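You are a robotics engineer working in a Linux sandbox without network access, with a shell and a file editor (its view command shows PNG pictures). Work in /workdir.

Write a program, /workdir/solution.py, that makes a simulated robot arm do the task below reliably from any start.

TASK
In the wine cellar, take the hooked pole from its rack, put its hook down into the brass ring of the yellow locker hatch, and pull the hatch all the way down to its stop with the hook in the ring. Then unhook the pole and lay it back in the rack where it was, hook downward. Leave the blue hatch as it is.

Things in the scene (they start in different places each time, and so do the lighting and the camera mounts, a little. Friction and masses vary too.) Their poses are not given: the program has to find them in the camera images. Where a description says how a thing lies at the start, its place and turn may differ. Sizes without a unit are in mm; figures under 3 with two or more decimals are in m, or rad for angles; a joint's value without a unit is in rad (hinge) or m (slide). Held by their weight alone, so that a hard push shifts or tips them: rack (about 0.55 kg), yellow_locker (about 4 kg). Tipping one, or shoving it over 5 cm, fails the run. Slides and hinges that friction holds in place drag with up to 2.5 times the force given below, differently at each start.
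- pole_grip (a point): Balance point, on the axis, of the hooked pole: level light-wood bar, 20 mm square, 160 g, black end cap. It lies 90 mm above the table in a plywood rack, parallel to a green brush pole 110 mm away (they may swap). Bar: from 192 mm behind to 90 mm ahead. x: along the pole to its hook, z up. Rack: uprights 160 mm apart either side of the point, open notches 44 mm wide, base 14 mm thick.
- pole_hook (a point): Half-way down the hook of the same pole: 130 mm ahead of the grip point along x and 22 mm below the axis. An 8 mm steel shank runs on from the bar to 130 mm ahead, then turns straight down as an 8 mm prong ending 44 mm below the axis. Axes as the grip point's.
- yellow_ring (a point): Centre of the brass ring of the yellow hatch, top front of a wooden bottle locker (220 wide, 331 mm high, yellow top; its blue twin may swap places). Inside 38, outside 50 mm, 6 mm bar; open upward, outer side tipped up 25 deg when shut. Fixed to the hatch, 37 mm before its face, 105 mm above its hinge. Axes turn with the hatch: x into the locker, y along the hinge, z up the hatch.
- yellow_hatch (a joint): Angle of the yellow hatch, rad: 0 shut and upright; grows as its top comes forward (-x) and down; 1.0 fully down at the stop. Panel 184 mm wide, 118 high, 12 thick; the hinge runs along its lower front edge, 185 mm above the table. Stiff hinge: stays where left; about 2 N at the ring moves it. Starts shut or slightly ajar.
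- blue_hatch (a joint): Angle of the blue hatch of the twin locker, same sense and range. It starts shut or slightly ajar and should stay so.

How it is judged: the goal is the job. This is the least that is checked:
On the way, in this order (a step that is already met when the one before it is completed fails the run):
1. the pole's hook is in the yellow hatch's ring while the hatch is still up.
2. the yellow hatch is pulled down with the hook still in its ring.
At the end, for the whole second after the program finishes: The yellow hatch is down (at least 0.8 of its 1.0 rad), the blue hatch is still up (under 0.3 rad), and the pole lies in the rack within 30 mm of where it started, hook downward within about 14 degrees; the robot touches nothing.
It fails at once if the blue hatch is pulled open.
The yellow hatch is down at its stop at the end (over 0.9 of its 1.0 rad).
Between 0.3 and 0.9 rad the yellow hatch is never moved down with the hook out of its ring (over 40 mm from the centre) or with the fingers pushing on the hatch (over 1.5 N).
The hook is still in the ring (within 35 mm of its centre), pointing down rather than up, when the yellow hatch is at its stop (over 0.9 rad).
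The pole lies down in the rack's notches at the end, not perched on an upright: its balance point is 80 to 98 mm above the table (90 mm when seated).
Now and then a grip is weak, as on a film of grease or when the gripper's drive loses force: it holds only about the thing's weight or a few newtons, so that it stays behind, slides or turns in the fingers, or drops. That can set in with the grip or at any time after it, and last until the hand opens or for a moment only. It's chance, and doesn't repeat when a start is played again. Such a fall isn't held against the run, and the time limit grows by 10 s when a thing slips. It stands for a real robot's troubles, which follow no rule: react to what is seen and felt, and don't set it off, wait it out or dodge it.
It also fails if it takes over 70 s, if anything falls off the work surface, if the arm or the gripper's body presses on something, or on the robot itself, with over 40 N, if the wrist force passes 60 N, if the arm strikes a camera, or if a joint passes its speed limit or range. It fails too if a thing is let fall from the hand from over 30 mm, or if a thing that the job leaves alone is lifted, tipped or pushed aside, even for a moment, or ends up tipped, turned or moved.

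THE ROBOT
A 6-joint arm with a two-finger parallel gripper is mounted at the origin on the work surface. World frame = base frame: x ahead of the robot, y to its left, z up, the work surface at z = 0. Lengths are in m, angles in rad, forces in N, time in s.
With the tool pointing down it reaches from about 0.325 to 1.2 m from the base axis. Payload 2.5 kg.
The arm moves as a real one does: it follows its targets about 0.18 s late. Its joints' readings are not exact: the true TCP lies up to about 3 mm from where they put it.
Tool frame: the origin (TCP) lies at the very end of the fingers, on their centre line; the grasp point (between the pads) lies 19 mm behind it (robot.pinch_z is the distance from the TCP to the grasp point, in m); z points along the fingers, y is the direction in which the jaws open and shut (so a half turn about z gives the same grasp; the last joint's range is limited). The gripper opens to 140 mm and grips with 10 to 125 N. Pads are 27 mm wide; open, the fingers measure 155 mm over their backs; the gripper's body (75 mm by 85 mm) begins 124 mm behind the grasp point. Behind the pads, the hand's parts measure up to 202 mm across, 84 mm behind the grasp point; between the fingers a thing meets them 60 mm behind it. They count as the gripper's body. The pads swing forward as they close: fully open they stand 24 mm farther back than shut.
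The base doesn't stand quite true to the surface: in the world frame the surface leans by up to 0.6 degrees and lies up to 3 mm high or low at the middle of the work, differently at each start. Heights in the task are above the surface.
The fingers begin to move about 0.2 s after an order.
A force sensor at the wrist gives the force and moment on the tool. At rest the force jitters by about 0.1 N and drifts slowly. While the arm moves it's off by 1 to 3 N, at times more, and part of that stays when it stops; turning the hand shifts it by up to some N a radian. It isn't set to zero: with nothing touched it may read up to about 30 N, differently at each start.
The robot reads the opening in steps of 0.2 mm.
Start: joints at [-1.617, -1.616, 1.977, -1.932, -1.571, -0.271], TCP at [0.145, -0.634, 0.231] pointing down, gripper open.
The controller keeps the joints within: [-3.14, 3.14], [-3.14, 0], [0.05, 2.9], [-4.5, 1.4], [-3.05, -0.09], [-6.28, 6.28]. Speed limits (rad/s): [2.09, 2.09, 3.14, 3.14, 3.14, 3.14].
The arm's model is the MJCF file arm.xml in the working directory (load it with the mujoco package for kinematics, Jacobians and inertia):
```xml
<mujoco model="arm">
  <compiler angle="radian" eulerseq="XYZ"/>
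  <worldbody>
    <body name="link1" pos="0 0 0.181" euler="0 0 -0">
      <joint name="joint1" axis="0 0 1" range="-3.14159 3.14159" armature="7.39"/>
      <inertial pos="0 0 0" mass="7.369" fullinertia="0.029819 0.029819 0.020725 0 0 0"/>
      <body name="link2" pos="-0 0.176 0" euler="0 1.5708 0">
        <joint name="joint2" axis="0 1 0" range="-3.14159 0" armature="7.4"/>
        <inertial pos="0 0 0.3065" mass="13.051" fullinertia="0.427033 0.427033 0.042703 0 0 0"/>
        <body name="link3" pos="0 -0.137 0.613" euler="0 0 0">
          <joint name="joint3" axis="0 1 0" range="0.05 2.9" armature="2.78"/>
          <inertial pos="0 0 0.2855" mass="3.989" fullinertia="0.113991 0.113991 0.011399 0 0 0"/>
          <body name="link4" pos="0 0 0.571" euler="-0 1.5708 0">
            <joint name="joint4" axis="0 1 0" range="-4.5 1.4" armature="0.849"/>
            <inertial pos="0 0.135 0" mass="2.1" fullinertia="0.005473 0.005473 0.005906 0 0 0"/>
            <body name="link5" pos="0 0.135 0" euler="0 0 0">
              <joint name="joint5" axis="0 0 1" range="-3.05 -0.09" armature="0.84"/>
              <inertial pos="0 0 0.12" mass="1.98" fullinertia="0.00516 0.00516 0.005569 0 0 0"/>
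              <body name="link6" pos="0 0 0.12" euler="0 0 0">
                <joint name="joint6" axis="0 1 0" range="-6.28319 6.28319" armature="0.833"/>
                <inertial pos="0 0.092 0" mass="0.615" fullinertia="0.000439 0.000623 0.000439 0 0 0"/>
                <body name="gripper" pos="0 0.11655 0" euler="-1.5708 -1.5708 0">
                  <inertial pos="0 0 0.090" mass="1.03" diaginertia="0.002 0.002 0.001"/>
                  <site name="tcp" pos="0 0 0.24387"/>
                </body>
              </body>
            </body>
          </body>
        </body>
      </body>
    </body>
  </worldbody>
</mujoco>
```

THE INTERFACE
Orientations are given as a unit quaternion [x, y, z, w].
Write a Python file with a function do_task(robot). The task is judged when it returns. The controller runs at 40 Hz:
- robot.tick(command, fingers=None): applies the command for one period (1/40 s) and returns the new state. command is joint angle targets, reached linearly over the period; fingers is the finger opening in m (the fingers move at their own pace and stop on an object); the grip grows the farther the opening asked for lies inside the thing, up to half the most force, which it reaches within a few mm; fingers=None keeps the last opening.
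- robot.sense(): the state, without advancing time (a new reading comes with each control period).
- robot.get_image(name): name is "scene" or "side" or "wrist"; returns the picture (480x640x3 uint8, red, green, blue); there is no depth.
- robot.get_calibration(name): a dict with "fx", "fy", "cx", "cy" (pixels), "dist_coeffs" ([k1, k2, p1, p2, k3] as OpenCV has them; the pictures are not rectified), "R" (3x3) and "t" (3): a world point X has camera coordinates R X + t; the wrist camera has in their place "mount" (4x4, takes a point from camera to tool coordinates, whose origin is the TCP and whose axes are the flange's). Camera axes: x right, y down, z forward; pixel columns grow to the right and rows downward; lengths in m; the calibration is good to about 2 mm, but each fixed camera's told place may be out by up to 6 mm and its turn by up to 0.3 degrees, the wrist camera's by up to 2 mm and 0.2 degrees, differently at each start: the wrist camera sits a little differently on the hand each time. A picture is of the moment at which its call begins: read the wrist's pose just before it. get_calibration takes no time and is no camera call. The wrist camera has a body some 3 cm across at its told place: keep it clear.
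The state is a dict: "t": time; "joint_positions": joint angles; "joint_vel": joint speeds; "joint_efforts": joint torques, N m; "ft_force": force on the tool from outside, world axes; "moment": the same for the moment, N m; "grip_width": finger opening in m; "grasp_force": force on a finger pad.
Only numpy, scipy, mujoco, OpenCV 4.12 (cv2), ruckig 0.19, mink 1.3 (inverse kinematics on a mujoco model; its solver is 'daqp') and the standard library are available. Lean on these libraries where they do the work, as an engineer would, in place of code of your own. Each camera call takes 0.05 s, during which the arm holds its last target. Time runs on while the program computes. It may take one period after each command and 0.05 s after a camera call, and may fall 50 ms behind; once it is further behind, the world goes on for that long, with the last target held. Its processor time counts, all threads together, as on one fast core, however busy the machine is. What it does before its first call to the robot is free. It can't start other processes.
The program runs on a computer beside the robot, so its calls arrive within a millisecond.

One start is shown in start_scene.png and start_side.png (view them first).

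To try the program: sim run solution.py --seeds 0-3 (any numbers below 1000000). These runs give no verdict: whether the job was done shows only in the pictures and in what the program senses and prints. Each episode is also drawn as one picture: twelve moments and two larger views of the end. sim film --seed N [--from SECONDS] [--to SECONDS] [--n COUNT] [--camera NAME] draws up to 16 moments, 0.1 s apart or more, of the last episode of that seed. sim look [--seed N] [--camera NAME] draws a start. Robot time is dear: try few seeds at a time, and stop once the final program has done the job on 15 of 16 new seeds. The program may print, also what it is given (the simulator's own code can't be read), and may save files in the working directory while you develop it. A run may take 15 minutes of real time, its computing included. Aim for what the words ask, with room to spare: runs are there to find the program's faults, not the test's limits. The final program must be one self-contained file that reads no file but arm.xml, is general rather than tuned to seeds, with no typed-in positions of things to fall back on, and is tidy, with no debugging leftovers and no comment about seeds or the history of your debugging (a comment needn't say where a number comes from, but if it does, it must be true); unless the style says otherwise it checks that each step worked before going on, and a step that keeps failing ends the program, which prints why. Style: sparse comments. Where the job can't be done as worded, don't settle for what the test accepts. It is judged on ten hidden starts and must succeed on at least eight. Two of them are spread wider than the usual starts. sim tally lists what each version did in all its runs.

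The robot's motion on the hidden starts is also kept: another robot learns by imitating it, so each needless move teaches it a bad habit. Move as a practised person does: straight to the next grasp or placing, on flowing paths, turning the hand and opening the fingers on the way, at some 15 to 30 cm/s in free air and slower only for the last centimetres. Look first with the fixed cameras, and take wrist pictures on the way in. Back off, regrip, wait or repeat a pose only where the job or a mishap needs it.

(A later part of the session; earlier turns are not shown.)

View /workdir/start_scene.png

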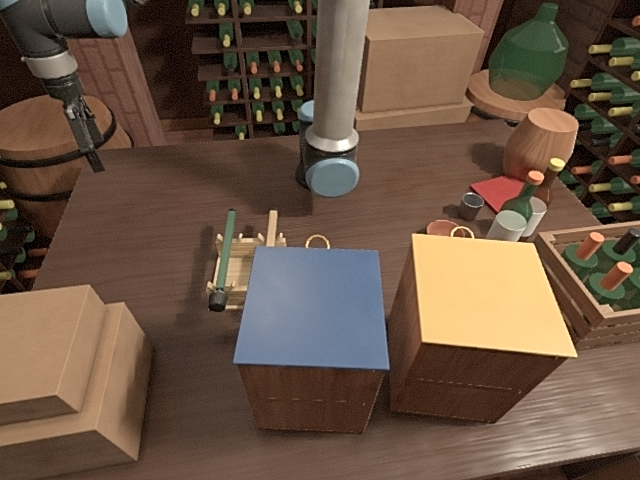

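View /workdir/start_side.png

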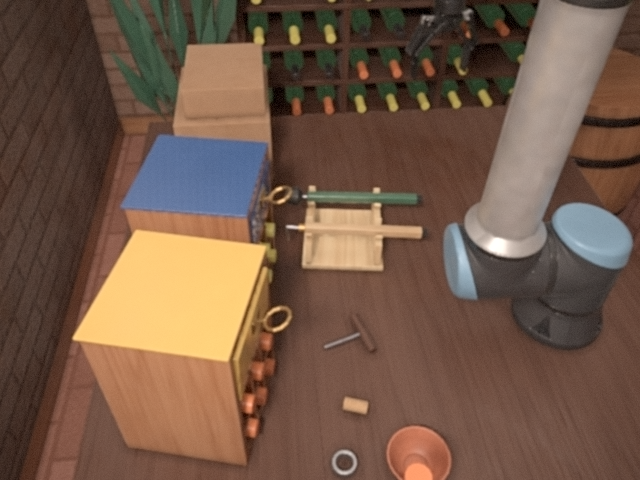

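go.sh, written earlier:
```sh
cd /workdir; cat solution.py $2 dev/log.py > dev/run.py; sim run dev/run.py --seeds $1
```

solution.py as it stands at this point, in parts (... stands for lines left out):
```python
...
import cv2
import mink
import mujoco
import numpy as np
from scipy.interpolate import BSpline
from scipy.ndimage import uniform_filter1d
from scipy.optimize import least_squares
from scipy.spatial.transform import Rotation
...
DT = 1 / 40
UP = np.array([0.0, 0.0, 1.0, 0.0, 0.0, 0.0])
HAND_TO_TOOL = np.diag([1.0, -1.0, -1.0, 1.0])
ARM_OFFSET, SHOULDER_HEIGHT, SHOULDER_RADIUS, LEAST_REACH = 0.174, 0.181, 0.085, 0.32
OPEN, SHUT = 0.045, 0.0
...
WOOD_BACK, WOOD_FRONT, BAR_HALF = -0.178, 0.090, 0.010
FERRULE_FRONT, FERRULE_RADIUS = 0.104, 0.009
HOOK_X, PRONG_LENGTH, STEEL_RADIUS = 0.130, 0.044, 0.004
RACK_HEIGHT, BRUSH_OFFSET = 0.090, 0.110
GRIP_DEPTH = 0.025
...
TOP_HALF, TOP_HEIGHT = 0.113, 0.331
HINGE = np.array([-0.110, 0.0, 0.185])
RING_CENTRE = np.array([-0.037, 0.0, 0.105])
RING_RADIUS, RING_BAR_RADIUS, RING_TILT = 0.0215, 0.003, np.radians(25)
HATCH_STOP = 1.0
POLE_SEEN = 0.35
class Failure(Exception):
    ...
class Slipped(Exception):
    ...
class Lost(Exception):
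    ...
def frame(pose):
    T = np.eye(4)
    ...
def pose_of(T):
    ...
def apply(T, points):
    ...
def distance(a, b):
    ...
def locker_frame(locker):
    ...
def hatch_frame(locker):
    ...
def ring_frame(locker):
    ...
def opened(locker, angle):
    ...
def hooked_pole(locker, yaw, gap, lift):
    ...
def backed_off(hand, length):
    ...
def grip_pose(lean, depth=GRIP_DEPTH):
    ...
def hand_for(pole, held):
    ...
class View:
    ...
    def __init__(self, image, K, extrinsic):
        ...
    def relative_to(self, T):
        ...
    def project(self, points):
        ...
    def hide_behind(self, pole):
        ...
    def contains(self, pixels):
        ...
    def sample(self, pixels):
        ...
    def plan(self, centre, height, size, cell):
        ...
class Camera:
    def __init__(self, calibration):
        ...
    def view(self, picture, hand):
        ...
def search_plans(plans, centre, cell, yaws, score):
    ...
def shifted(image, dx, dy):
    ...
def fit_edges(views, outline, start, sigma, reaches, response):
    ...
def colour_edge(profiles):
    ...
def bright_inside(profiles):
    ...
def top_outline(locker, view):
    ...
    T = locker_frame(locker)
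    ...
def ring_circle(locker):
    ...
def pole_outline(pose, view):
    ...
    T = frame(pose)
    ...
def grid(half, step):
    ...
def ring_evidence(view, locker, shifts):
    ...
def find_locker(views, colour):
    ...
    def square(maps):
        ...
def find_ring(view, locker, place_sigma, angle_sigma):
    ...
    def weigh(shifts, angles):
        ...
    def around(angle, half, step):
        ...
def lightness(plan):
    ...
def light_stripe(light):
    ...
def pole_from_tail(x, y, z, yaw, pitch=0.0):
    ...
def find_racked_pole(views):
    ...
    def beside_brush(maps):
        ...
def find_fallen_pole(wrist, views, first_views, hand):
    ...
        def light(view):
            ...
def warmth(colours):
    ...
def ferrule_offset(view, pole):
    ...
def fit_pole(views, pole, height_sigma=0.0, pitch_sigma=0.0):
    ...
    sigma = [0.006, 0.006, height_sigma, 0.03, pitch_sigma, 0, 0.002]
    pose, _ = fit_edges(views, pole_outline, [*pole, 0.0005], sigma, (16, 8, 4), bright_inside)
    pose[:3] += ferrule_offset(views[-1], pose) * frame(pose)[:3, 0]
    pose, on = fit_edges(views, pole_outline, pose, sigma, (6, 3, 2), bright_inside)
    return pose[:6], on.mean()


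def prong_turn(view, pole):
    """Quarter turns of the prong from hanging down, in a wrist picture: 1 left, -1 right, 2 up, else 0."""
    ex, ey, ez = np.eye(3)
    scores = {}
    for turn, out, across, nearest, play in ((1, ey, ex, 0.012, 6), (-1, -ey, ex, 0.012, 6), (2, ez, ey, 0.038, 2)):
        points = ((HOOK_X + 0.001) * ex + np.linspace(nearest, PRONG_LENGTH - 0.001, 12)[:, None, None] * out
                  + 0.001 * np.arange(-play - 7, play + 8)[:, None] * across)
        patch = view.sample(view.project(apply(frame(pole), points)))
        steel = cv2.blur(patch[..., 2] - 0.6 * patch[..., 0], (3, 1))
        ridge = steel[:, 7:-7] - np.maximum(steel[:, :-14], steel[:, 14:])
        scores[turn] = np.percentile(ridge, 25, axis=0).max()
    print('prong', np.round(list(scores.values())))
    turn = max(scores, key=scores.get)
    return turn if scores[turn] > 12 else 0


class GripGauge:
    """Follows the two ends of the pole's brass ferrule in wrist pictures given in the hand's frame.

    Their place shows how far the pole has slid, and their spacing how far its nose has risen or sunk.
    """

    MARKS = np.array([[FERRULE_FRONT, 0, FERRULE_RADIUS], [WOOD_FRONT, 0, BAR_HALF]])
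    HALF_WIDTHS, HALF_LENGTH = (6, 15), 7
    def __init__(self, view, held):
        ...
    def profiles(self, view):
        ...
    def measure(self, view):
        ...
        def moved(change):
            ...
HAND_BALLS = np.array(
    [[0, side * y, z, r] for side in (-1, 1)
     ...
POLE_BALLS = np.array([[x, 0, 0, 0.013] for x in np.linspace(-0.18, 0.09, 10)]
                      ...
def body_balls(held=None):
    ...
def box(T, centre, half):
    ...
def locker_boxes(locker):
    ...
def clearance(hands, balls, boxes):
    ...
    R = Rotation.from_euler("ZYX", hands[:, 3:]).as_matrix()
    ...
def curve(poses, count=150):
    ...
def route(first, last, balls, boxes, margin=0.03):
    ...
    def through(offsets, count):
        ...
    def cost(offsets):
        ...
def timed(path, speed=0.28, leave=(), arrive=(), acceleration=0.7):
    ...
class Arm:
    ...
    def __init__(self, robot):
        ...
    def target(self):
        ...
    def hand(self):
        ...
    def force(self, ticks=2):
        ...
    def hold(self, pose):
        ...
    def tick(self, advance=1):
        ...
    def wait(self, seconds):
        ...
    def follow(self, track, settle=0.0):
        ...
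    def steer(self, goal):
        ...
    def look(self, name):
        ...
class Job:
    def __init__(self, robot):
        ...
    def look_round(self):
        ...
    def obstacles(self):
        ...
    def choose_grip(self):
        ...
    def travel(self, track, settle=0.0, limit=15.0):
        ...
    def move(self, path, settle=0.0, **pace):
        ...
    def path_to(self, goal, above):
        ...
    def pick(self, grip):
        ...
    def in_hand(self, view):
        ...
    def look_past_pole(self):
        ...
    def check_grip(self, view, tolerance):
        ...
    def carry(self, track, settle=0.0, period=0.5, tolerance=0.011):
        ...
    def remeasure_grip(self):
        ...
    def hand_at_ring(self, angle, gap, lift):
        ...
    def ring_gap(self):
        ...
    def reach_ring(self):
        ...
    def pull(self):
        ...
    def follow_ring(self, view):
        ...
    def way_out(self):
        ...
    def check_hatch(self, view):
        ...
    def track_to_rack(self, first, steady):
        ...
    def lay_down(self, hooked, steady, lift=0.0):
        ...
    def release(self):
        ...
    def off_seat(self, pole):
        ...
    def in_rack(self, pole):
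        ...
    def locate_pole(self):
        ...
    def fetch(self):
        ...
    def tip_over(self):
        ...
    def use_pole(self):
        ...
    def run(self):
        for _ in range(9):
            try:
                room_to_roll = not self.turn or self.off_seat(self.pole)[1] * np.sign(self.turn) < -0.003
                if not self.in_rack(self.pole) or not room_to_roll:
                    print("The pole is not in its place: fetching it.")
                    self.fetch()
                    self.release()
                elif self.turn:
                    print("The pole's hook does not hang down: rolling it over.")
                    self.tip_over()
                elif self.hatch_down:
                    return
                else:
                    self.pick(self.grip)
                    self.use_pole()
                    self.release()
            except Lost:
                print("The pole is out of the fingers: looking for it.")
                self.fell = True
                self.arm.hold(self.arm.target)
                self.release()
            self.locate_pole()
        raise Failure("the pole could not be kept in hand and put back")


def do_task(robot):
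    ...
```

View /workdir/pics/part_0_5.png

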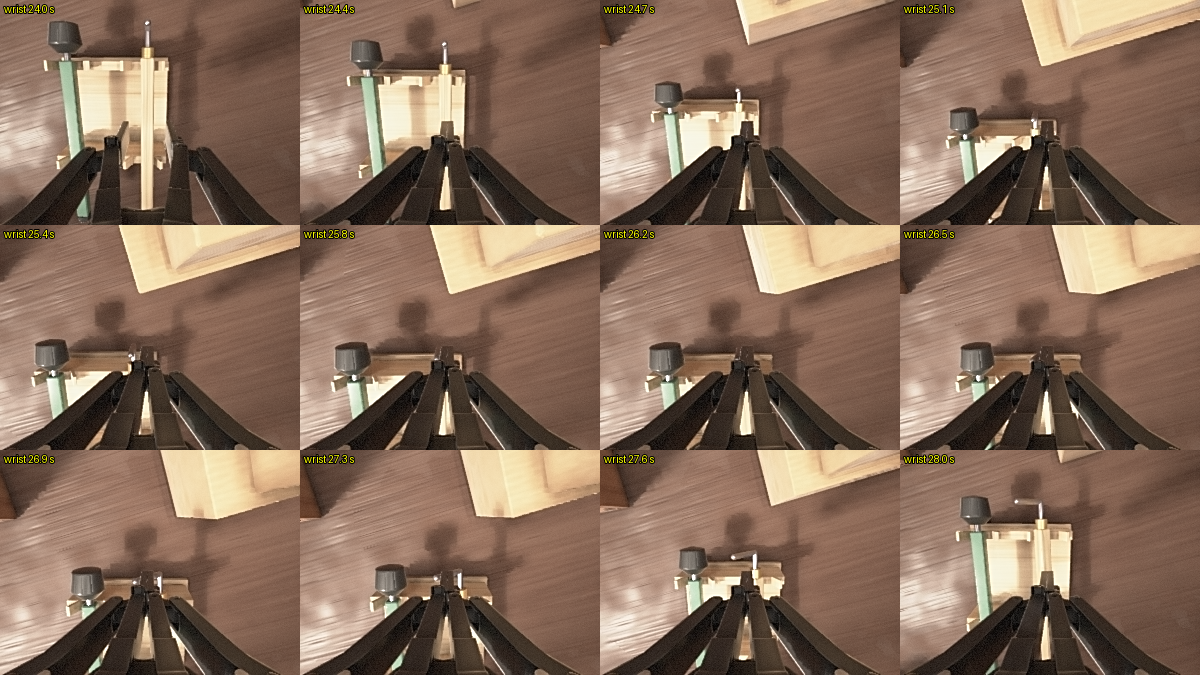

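```bash
cd /workdir; sed -n 1000,1030p solution.py; cat dev/log.py; cat dev/show.py; ls -t pics | head -3; python dev/show.py 86249a 27.5 40 0.5 | tail -40
```

View /tmp/a.png

```text
                    self.release()
            except Lost:
                print("The pole is out of the fingers: looking for it.")
                self.fell = True
                self.arm.hold(self.arm.target)
                self.release()
            self.locate_pole()
        raise Failure("the pole could not be kept in hand and put back")


def do_task(robot):
    np.set_printoptions(precision=4, suppress=True)
    try:
        Job(robot).run()
    except Failure as reason:
        print(f"Stopped: {reason}.")


_do = do_task
def do_task(robot):
    import pickle, hashlib, time, traceback
    cal = {n: robot.get_calibration(n) for n in ('scene', 'side', 'wrist')}
    h = hashlib.md5(np.asarray(cal['scene']['t']).tobytes()).hexdigest()[:6]
    inj = globals().get('INJ', {}).get(h)
    class Spy:
        def __init__(s): s.T = []; s.shut = None; s.over = False; s.low = False; s.I = []; s.pinch_z = robot.pinch_z; s.c = time.process_time()
        def tick(s, q, f=None):
            c = time.process_time() - s.c
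            now = s.T[-1][2]['t'] if s.T else 0
            if f == 0 and s.shut is None: s.shut = now
            if inj and s.shut is not None and not s.over:
                if (f > 0 and not s.low) or now - s.shut > inj[0] + inj[1]: s.over = True
                elif now - s.shut > inj[0]: f = inj[2]
            st = robot.tick(q, f)
            if inj and inj[1] > 50 and inj[2] > .02 and s.shut and not s.over and st['t'] - s.shut > 1.6: s.over = True
            s.T.append((np.array(q), f, st, c)); s.c = time.process_time(); return st
        def sense(s): return robot.sense()
        def get_calibration(s, n): return robot.get_calibration(n)
        def get_image(s, n):
            st = robot.sense(); im = robot.get_image(n); s.I.append((n, st, im)); s.c = time.process_time(); return im
    spy = Spy()
    try: _do(spy)
    except Exception: print(traceback.format_exc())
    spy.get_image('scene'); spy.get_image('side')
    print('log', h)
    pickle.dump(dict(T=spy.T, I=spy.I, cal=cal), open(f'data/log_{h}.pkl', 'wb'))
import sys,pickle,numpy as np,cv2,mujoco
np.set_printoptions(precision=3,suppress=True,linewidth=200)
d=pickle.load(open(f'data/log_{sys.argv[1]}.pkl','rb'))
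m=mujoco.MjModel.from_xml_path('arm.xml');D=mujoco.MjData(m)
def fk(q): D.qpos[:]=q;mujoco.mj_kinematics(m,D);return D.site_xpos[0].copy()
t0,t1,k=(float(x) for x in sys.argv[2:5])
for q,f,s,c in d['T'][::int(k)]:
    if t0<=s['t']<=t1: print(f"{s['t']:.3f}",(fk(q)*1e3).round(1),(fk(s['joint_positions'])*1e3).round(1),s['ft_force'].round(1),s['moment'].round(2),f"{s['grip_width']*1e3:.1f} {s['grasp_force']:.1f} c{c*1e3:.0f}")
ims=[]
for i,(n,s,im) in enumerate(d['I']):
    if t0<=s['t']<=t1 and (n=='wrist' or len(sys.argv)>5):
        im=im[...,::-1].copy();cv2.putText(im,f"{i} {s['t']:.2f}",(5,25),0,.9,(255,255,255),2);ims.append(im)
if ims:
    c=3 if len(ims)<=9 else 4 if len(ims)<=16 else 6
    ims+=[ims[0]*0]*(-len(ims)%c)
    A=np.vstack([np.hstack(ims[i:i+c]) for i in range(0,len(ims),c)]);f=min(1,2000/A.shape[1])
    cv2.imwrite('/tmp/a.png',cv2.resize(A,None,fx=f,fy=f,interpolation=cv2.INTER_AREA))
part_0_5.png
film_34_5.png
film_34_4.png
Traceback (most recent call last):
  File "/workdir/dev/show.py", line 7, in <module>
    for q,f,s,c in d['T'][::int(k)]:
                   ~~~~~~^^^^^^^^^^
ValueError: slice step cannot be zero
```

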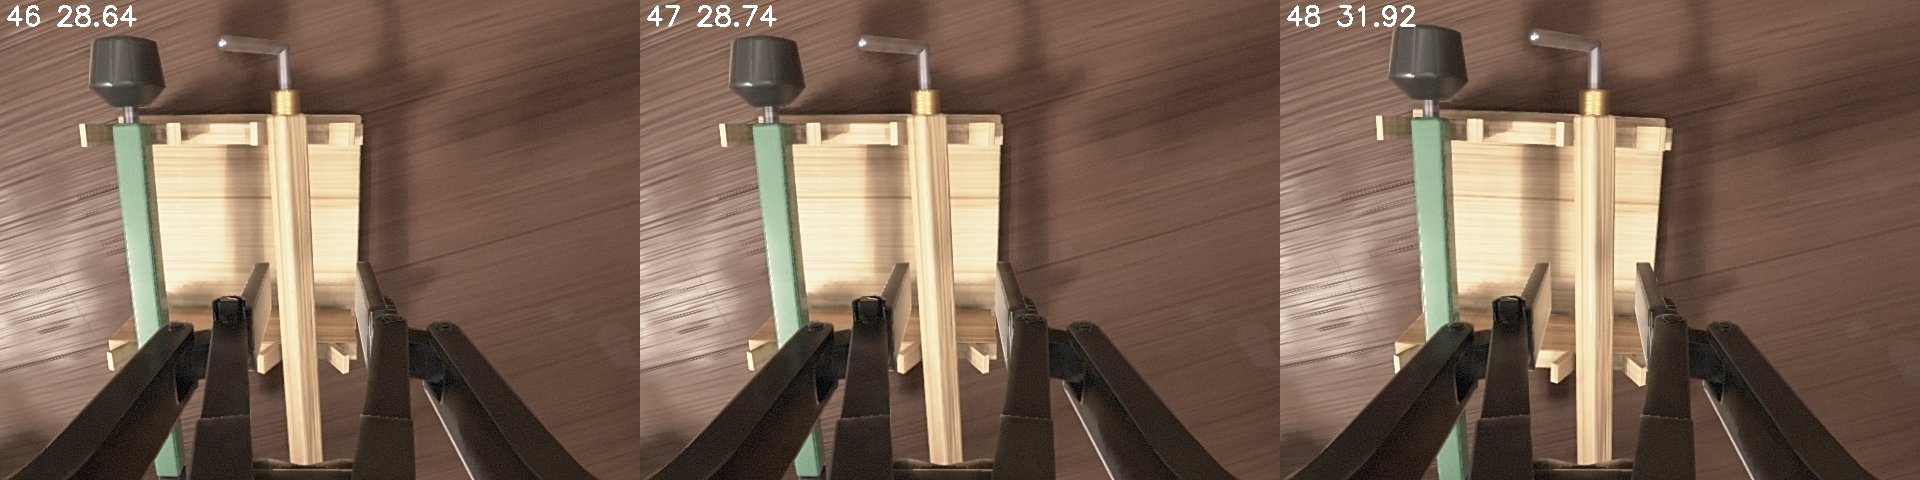

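```bash
cd /workdir; cp solution.py dev/with_prints.py; cat dev/ed.py; python - <<'E'
import sys,re; sys.path.insert(0,'dev')
s=open('solution.py').read()
def rep(a,b):
    global s
    assert s.count(a)==1,(a,s.count(a)); s=s.replace(a,b)
a=s.index('def prong_turn'); b=s.index('class GripGauge')
s=s[:a]+'''def prong_turn(view, pole):
    """Quarter turns of the prong from hanging down, in a wrist picture: positive to the left, 0 if it hangs."""
    ex, ey, ez = np.eye(3)
    scores = {}
    for turn in (1, -1, 1.5, -1.5, 2):
        out = np.sin(turn * np.pi / 2) * ey - np.cos(turn * np.pi / 2) * ez
        across, nearest, play = (ey, 0.038, 2) if turn == 2 else (ex, 0.012 * abs(turn), 6)
        points = ((HOOK_X + 0.001) * ex + np.linspace(nearest, PRONG_LENGTH - 0.001, 12)[:, None, None] * out
                  + 0.001 * np.arange(-play - 7, play + 8)[:, None] * across)
        patch = view.sample(view.project(apply(frame(pole), points)))
        steel = cv2.blur(patch[..., 2] - 0.6 * patch[..., 0], (3, 1))
        ridge = steel[:, 7:-7] - np.maximum(steel[:, :-14], steel[:, 14:])
        scores[turn] = np.percentile(ridge, 10, axis=0).max()
    print('prong', np.round(list(scores.values())))
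    turn = max(scores, key=scores.get)
    return turn if scores[turn] > 10 else 0


'''+s[b:]
rep("room_to_roll = not self.turn or self.off_seat(self.pole)[1] * np.sign(self.turn) < -0.003",
    "room_to_roll = abs(self.turn) not in (1, 2) or self.off_seat(self.pole)[1] * np.sign(self.turn) < -0.003")
open('solution.py','w').write(s)
E
cat > /tmp/pt.py <<'E'
import sys,pickle,numpy as np,mujoco,mink
sys.path.insert(0,'/workdir'); import solution as S
m=mujoco.MjModel.from_xml_path('arm.xml'); C=mink.Configuration(m)
def hand(s):
    C.update(np.array(s['joint_positions'])); return S.pose_of(C.get_transform_frame_to_world('tcp','site').as_matrix()@S.HAND_TO_TOOL)
for h in sys.argv[1:]:
    d=pickle.load(open(f'data/log_{h}.pkl','rb')); cams={n:S.Camera(c) for n,c in d['cal'].items()}
    V=[(n,s,cams[n].view(im,hand(s))) for n,s,im in d['I']]
    seat=S.find_racked_pole([V[0][2],V[1][2]]); print(h)
    for n,s,v in V:
        if n=='wrist' and s['grip_width']>.035 and S.distance(hand(s),seat)<.13:
            p,seen=S.fit_pole([v],seat,0.002)
            if seen>.4: print('%.2f %.2f'%(s['t'],seen),end=' '); S.prong_turn(v,p)
E
python /tmp/pt.py 86249a 25225f d52b83 42e124 8f7ec0 42e3a7 21054c d404d8
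```

```text
s=open('solution.py').read()
def rep(a,b):
    global s
    assert s.count(a)==1,(s.count(a),a)
    s=s.replace(a,b)
def between(a,b,new):
    global s
    i=s.index(a);j=s.index(b,i);s=s[:i]+new+s[j:]
def save(): open('solution.py','w').write(s)
pole score 3.095456600189209
86249a
1.93 0.87 prong [-1. -1. -0. -1. -1.]
2.28 0.79 prong [-0. -1. -0. -1.  0.]
28.64 0.91 prong [10. -1. 16.  0. -3.]
28.74 0.91 prong [10. -1. 16. -0. -2.]
31.92 0.79 prong [ 1. -1. 12. -1. -1.]
pole score 3.061263084411621
25225f
2.55 1.00 prong [-1.  0. -0.  0. -0.]
2.90 0.92 prong [-1. -1. -0. -0. -1.]
16.04 0.91 prong [-1. 42. -0. 36. -1.]
20.37 0.96 prong [-1. -0.  0. -1. -2.]
20.47 0.94 prong [-1. -0.  0. -0. -2.]
20.77 0.95 prong [-1. -0.  0. -0. -1.]
32.54 0.77 prong [-0.  0. -0. -1.  0.]
pole score 1.437838077545166
d52b83
2.56 0.79 prong [-2. -1. -2. -1. -2.]
2.93 0.73 prong [-4. -2. -3. -2. -5.]
19.32 0.95 prong [ -3.  35.  -3.  31. -13.]
23.85 0.80 prong [-3. -2. -1. -2.  1.]
23.95 0.77 prong [-3. -2. -0. -2.  1.]
24.27 0.72 prong [-3. -2.  0. -2.  1.]
35.03 0.64 prong [-3. -2. -2. -2. -2.]
pole score 2.3854169845581055
42e124
2.21 0.94 prong [-3. -2.  1. -2. -3.]
2.56 0.97 prong [-2. -1. -1. -1. -5.]
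6.24 0.98 prong [-2. -1. -2. -1.  1.]
6.34 0.96 prong [-2. -1. -1. -1.  0.]
6.67 0.86 prong [-3. -0. -1. -1.  0.]
18.50 0.85 prong [-2. -1.  0. -1. -6.]
pole score 2.500842571258545
8f7ec0
2.42 0.97 prong [-1.  0. -1. -0. -0.]
2.83 0.74 prong [-1. -0.  0. -1.  1.]
13.60 0.72 prong [-1. -0. -1. -1. -3.]
pole score 2.65590238571167
42e3a7
2.48 0.88 prong [-1. -2. -0. -1. -6.]
2.86 0.64 prong [-2. -2. -1. -2.  2.]
16.38 0.67 prong [-2. -3. -2. -2. -5.]
pole score 2.3282952308654785
21054c
2.91 0.94 prong [-4. -2. -2. -2. -3.]
3.28 0.87 prong [-3. -3. -2. -1.  0.]
13.88 0.80 prong [-3. -2. -3. -2.  1.]
pole score 1.2148103713989258
d404d8
2.23 0.68 prong [-1. -7. -2. -1.  1.]
2.58 0.73 prong [-1. -4. -2. -1.  1.]
14.30 0.69 prong [-3. -2. -3. -1. -2.]
```

```bash
cd /workdir; sed -i 's/scores\[turn\] > 10 else 0/scores[turn] > 6 else 0/' solution.py; bash dev/go.sh 5 dev/inj.py 2>&1 | cut -c1-260 | tail -50
```

```text
seed 5: ran (34.81 s, 0.46 s of it while the program computed)
  peaks (forces smoothed over 0.04 s; joint_speed as a share of its limit): {'wrist_N': 13.55, 'joint_speed': 0.41}
  printed:
    pole score 3.095456600189209
    refine [ 0.0011 -0.0054 -0.0035 -0.0611  0.      0.    ] 0.9
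    refine [-0.0003  0.0001 -0.0005 -0.0001  0.      0.    ] 0.85
    held [-0.0001  0.0007  0.0245 -0.      0.0005  0.    ] [-0.0003  0.      0.0245 -0.      0.0005  0.    ] 0.018128 61.901257038116455
    ring [0.7395 0.312  0.0005 0.0099 0.15  ] [0.0012 0.0035 0.     0.     0.    ]
    stop 1.0033265104905749 6.290345546473938 1.9568712175661278
    hatch [0.7377 0.3127 0.0005 0.0099 0.9583] [0.7381 0.3123 0.0005 0.0099 1.0033]
    The pole is out of the fingers: looking for it.
    laid [-0.0126 -0.0011  0.     -0.0091  0.      0.    ] 0.21428571428571427
    fallen [[ 2.201  0.159 -0.1    0.01  -0.26 ]
     [ 1.17   0.193 -0.109  0.05  -0.26 ]
     [ 0.748  0.182 -0.039  0.09  -0.19 ]
     [ 0.795  0.139  0.048  0.125  0.019]]
    found [ 0.3358 -0.1476  0.0094 -0.2959 -0.009   0.    ] 0.9857142857142858
    prong [-1. -1. -1.  0. 61.]
    The pole is not in its place: fetching it.
    refine [-0.0008  0.0003  0.      0.0005  0.      0.    ] 0.9714285714285714
    prong [-1. -1. -1. -1. 41.]
    refine [ 0.0001 -0.      0.     -0.0002  0.      0.    ] 0.9785714285714285
    prong [-1. -1. -1. -0. 46.]
    held [ 0.0002  0.0007  0.0055 -0.      0.0008  0.    ] [-0.0004  0.      0.0055 -0.      0.0008  0.    ] 0.016686 62.366201877593994
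    laid [-0.0023 -0.0069 -0.     -0.0068  0.      0.    ] 0.6785714285714286
    prong [-0. -0. -1. -1. 51.]
    The pole's hook does not hang down: rolling it over.
    laid [ 0.0023  0.005  -0.      0.0422  0.      0.    ] 0.9142857142857143
    prong [11. -1. 15. -0. -2.]
    The pole's hook does not hang down: rolling it over.
    laid [ 0.0021 -0.0006  0.     -0.0023  0.      0.    ] 0.9857142857142858
    prong [-1. -1. -2.  0. -1.]
    log 86249a
seed 5 drawn, picture: /workdir/pics/film_35_5.png
1 run
```

View /workdir/pics/film_35_5.png

```bash
cd /workdir; python dev/show.py 86249a 28 40 20 | tail -15
```

View /tmp/a.png

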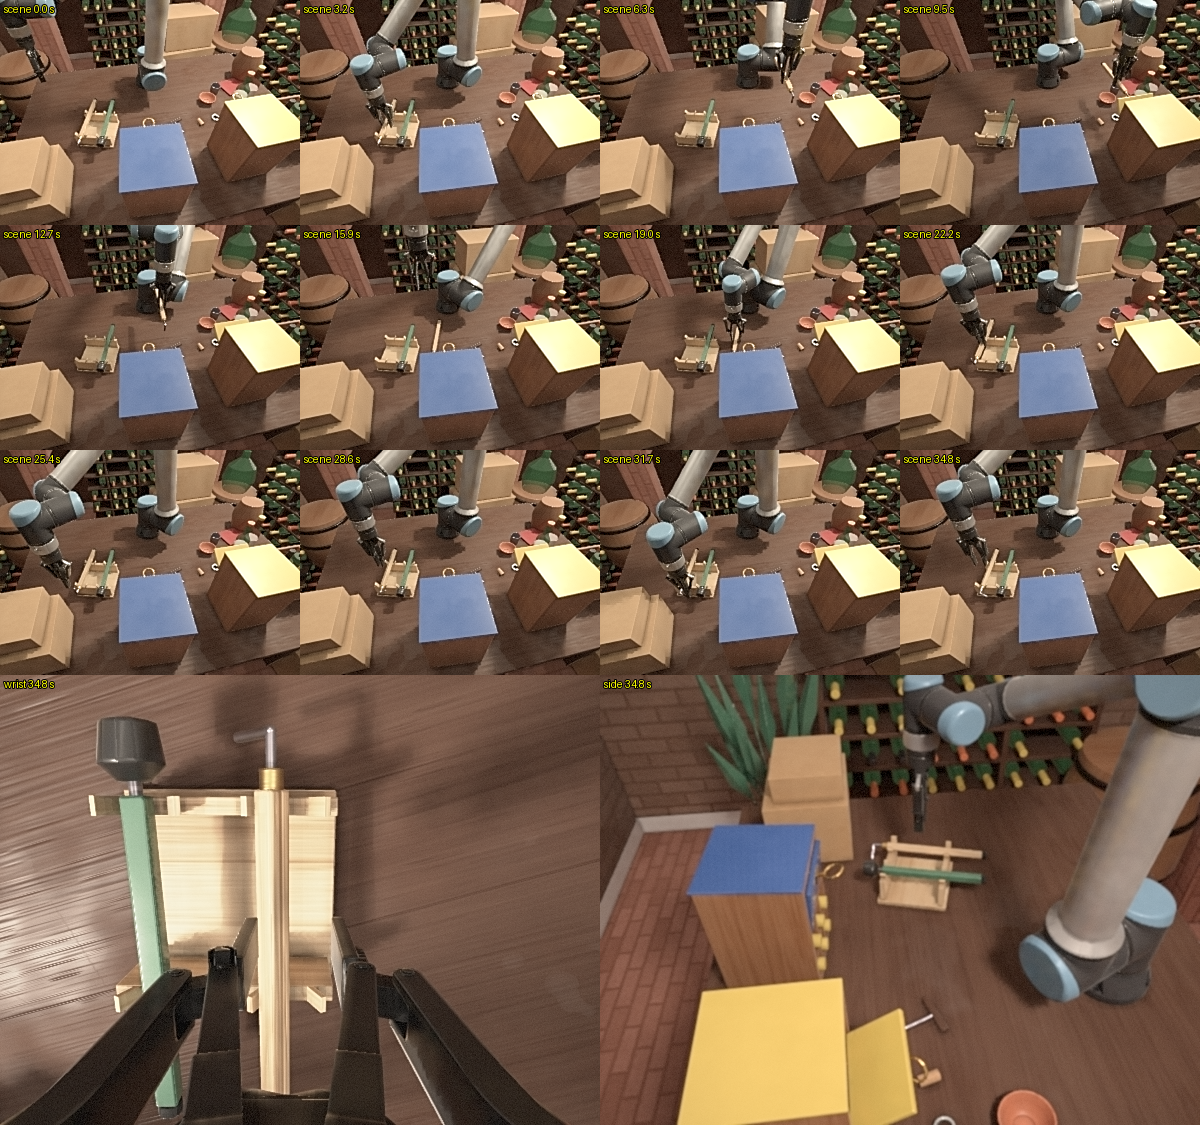

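```text
28.283 [ 406.9 -441.2  158.2] [ 420.2 -441.5  162.9] [  0.2 -10.1  -2.6] [-0.71  0.02  0.09] -0.0 0.0 c0
28.783 [ 406.7 -441.2  158.1] [ 406.8 -441.2  158.2] [  1.  -10.4  -1.6] [-0.69 -0.1   0.1 ] 44.9 0.0 c0
29.333 [ 475.8 -431.1  159.9] [ 437.7 -437.   159.4] [ -0.1 -10.5  -1.4] [-0.75  0.06  0.11] 0.0 0.0 c0
29.833 [ 547.2 -420.7  133.2] [ 536.9 -422.7  147.8] [  1.6 -10.8  -1.2] [-0.69 -0.24  0.11] 0.0 0.0 c0
30.333 [ 547.2 -420.7  101. ] [ 547.1 -420.8  110.2] [  1.5 -10.2  -1.7] [-0.7  -0.13  0.1 ] -0.0 0.0 c0
30.833 [ 547.2 -420.8   76. ] [ 547.2 -420.8   84.9] [  1.8 -10.2  -1.3] [-0.59 -0.21  0.11] -0.0 0.2 c0
31.333 [ 546.9 -421.7   65.2] [ 546.7 -422.2   64.2] [  1.2 -10.8  -1.7] [-0.71 -0.09  0.13] -0.0 0.1 c0
31.833 [ 547.  -420.8   72. ] [ 547.1 -420.7   66.6] [  1.3 -10.8  -2.2] [-0.72 -0.12  0.12] -0.0 0.0 c0
32.333 [ 490.6 -429.   149.1] [ 523.1 -424.8  124.7] [ 3.3 -9.6 -1.2] [-0.71 -0.26  0.11] -0.0 0.0 c0
32.833 [ 407.2 -441.1  158.1] [ 423.2 -439.4  158. ] [  1.5 -10.8  -2. ] [-0.75  0.02  0.07] -0.0 0.0 c0
33.333 [ 406.7 -441.2  158.1] [ 406.9 -441.2  158.1] [  1.7 -10.5  -1.9] [-0.72 -0.14  0.07] 44.9 0.0 c0
```

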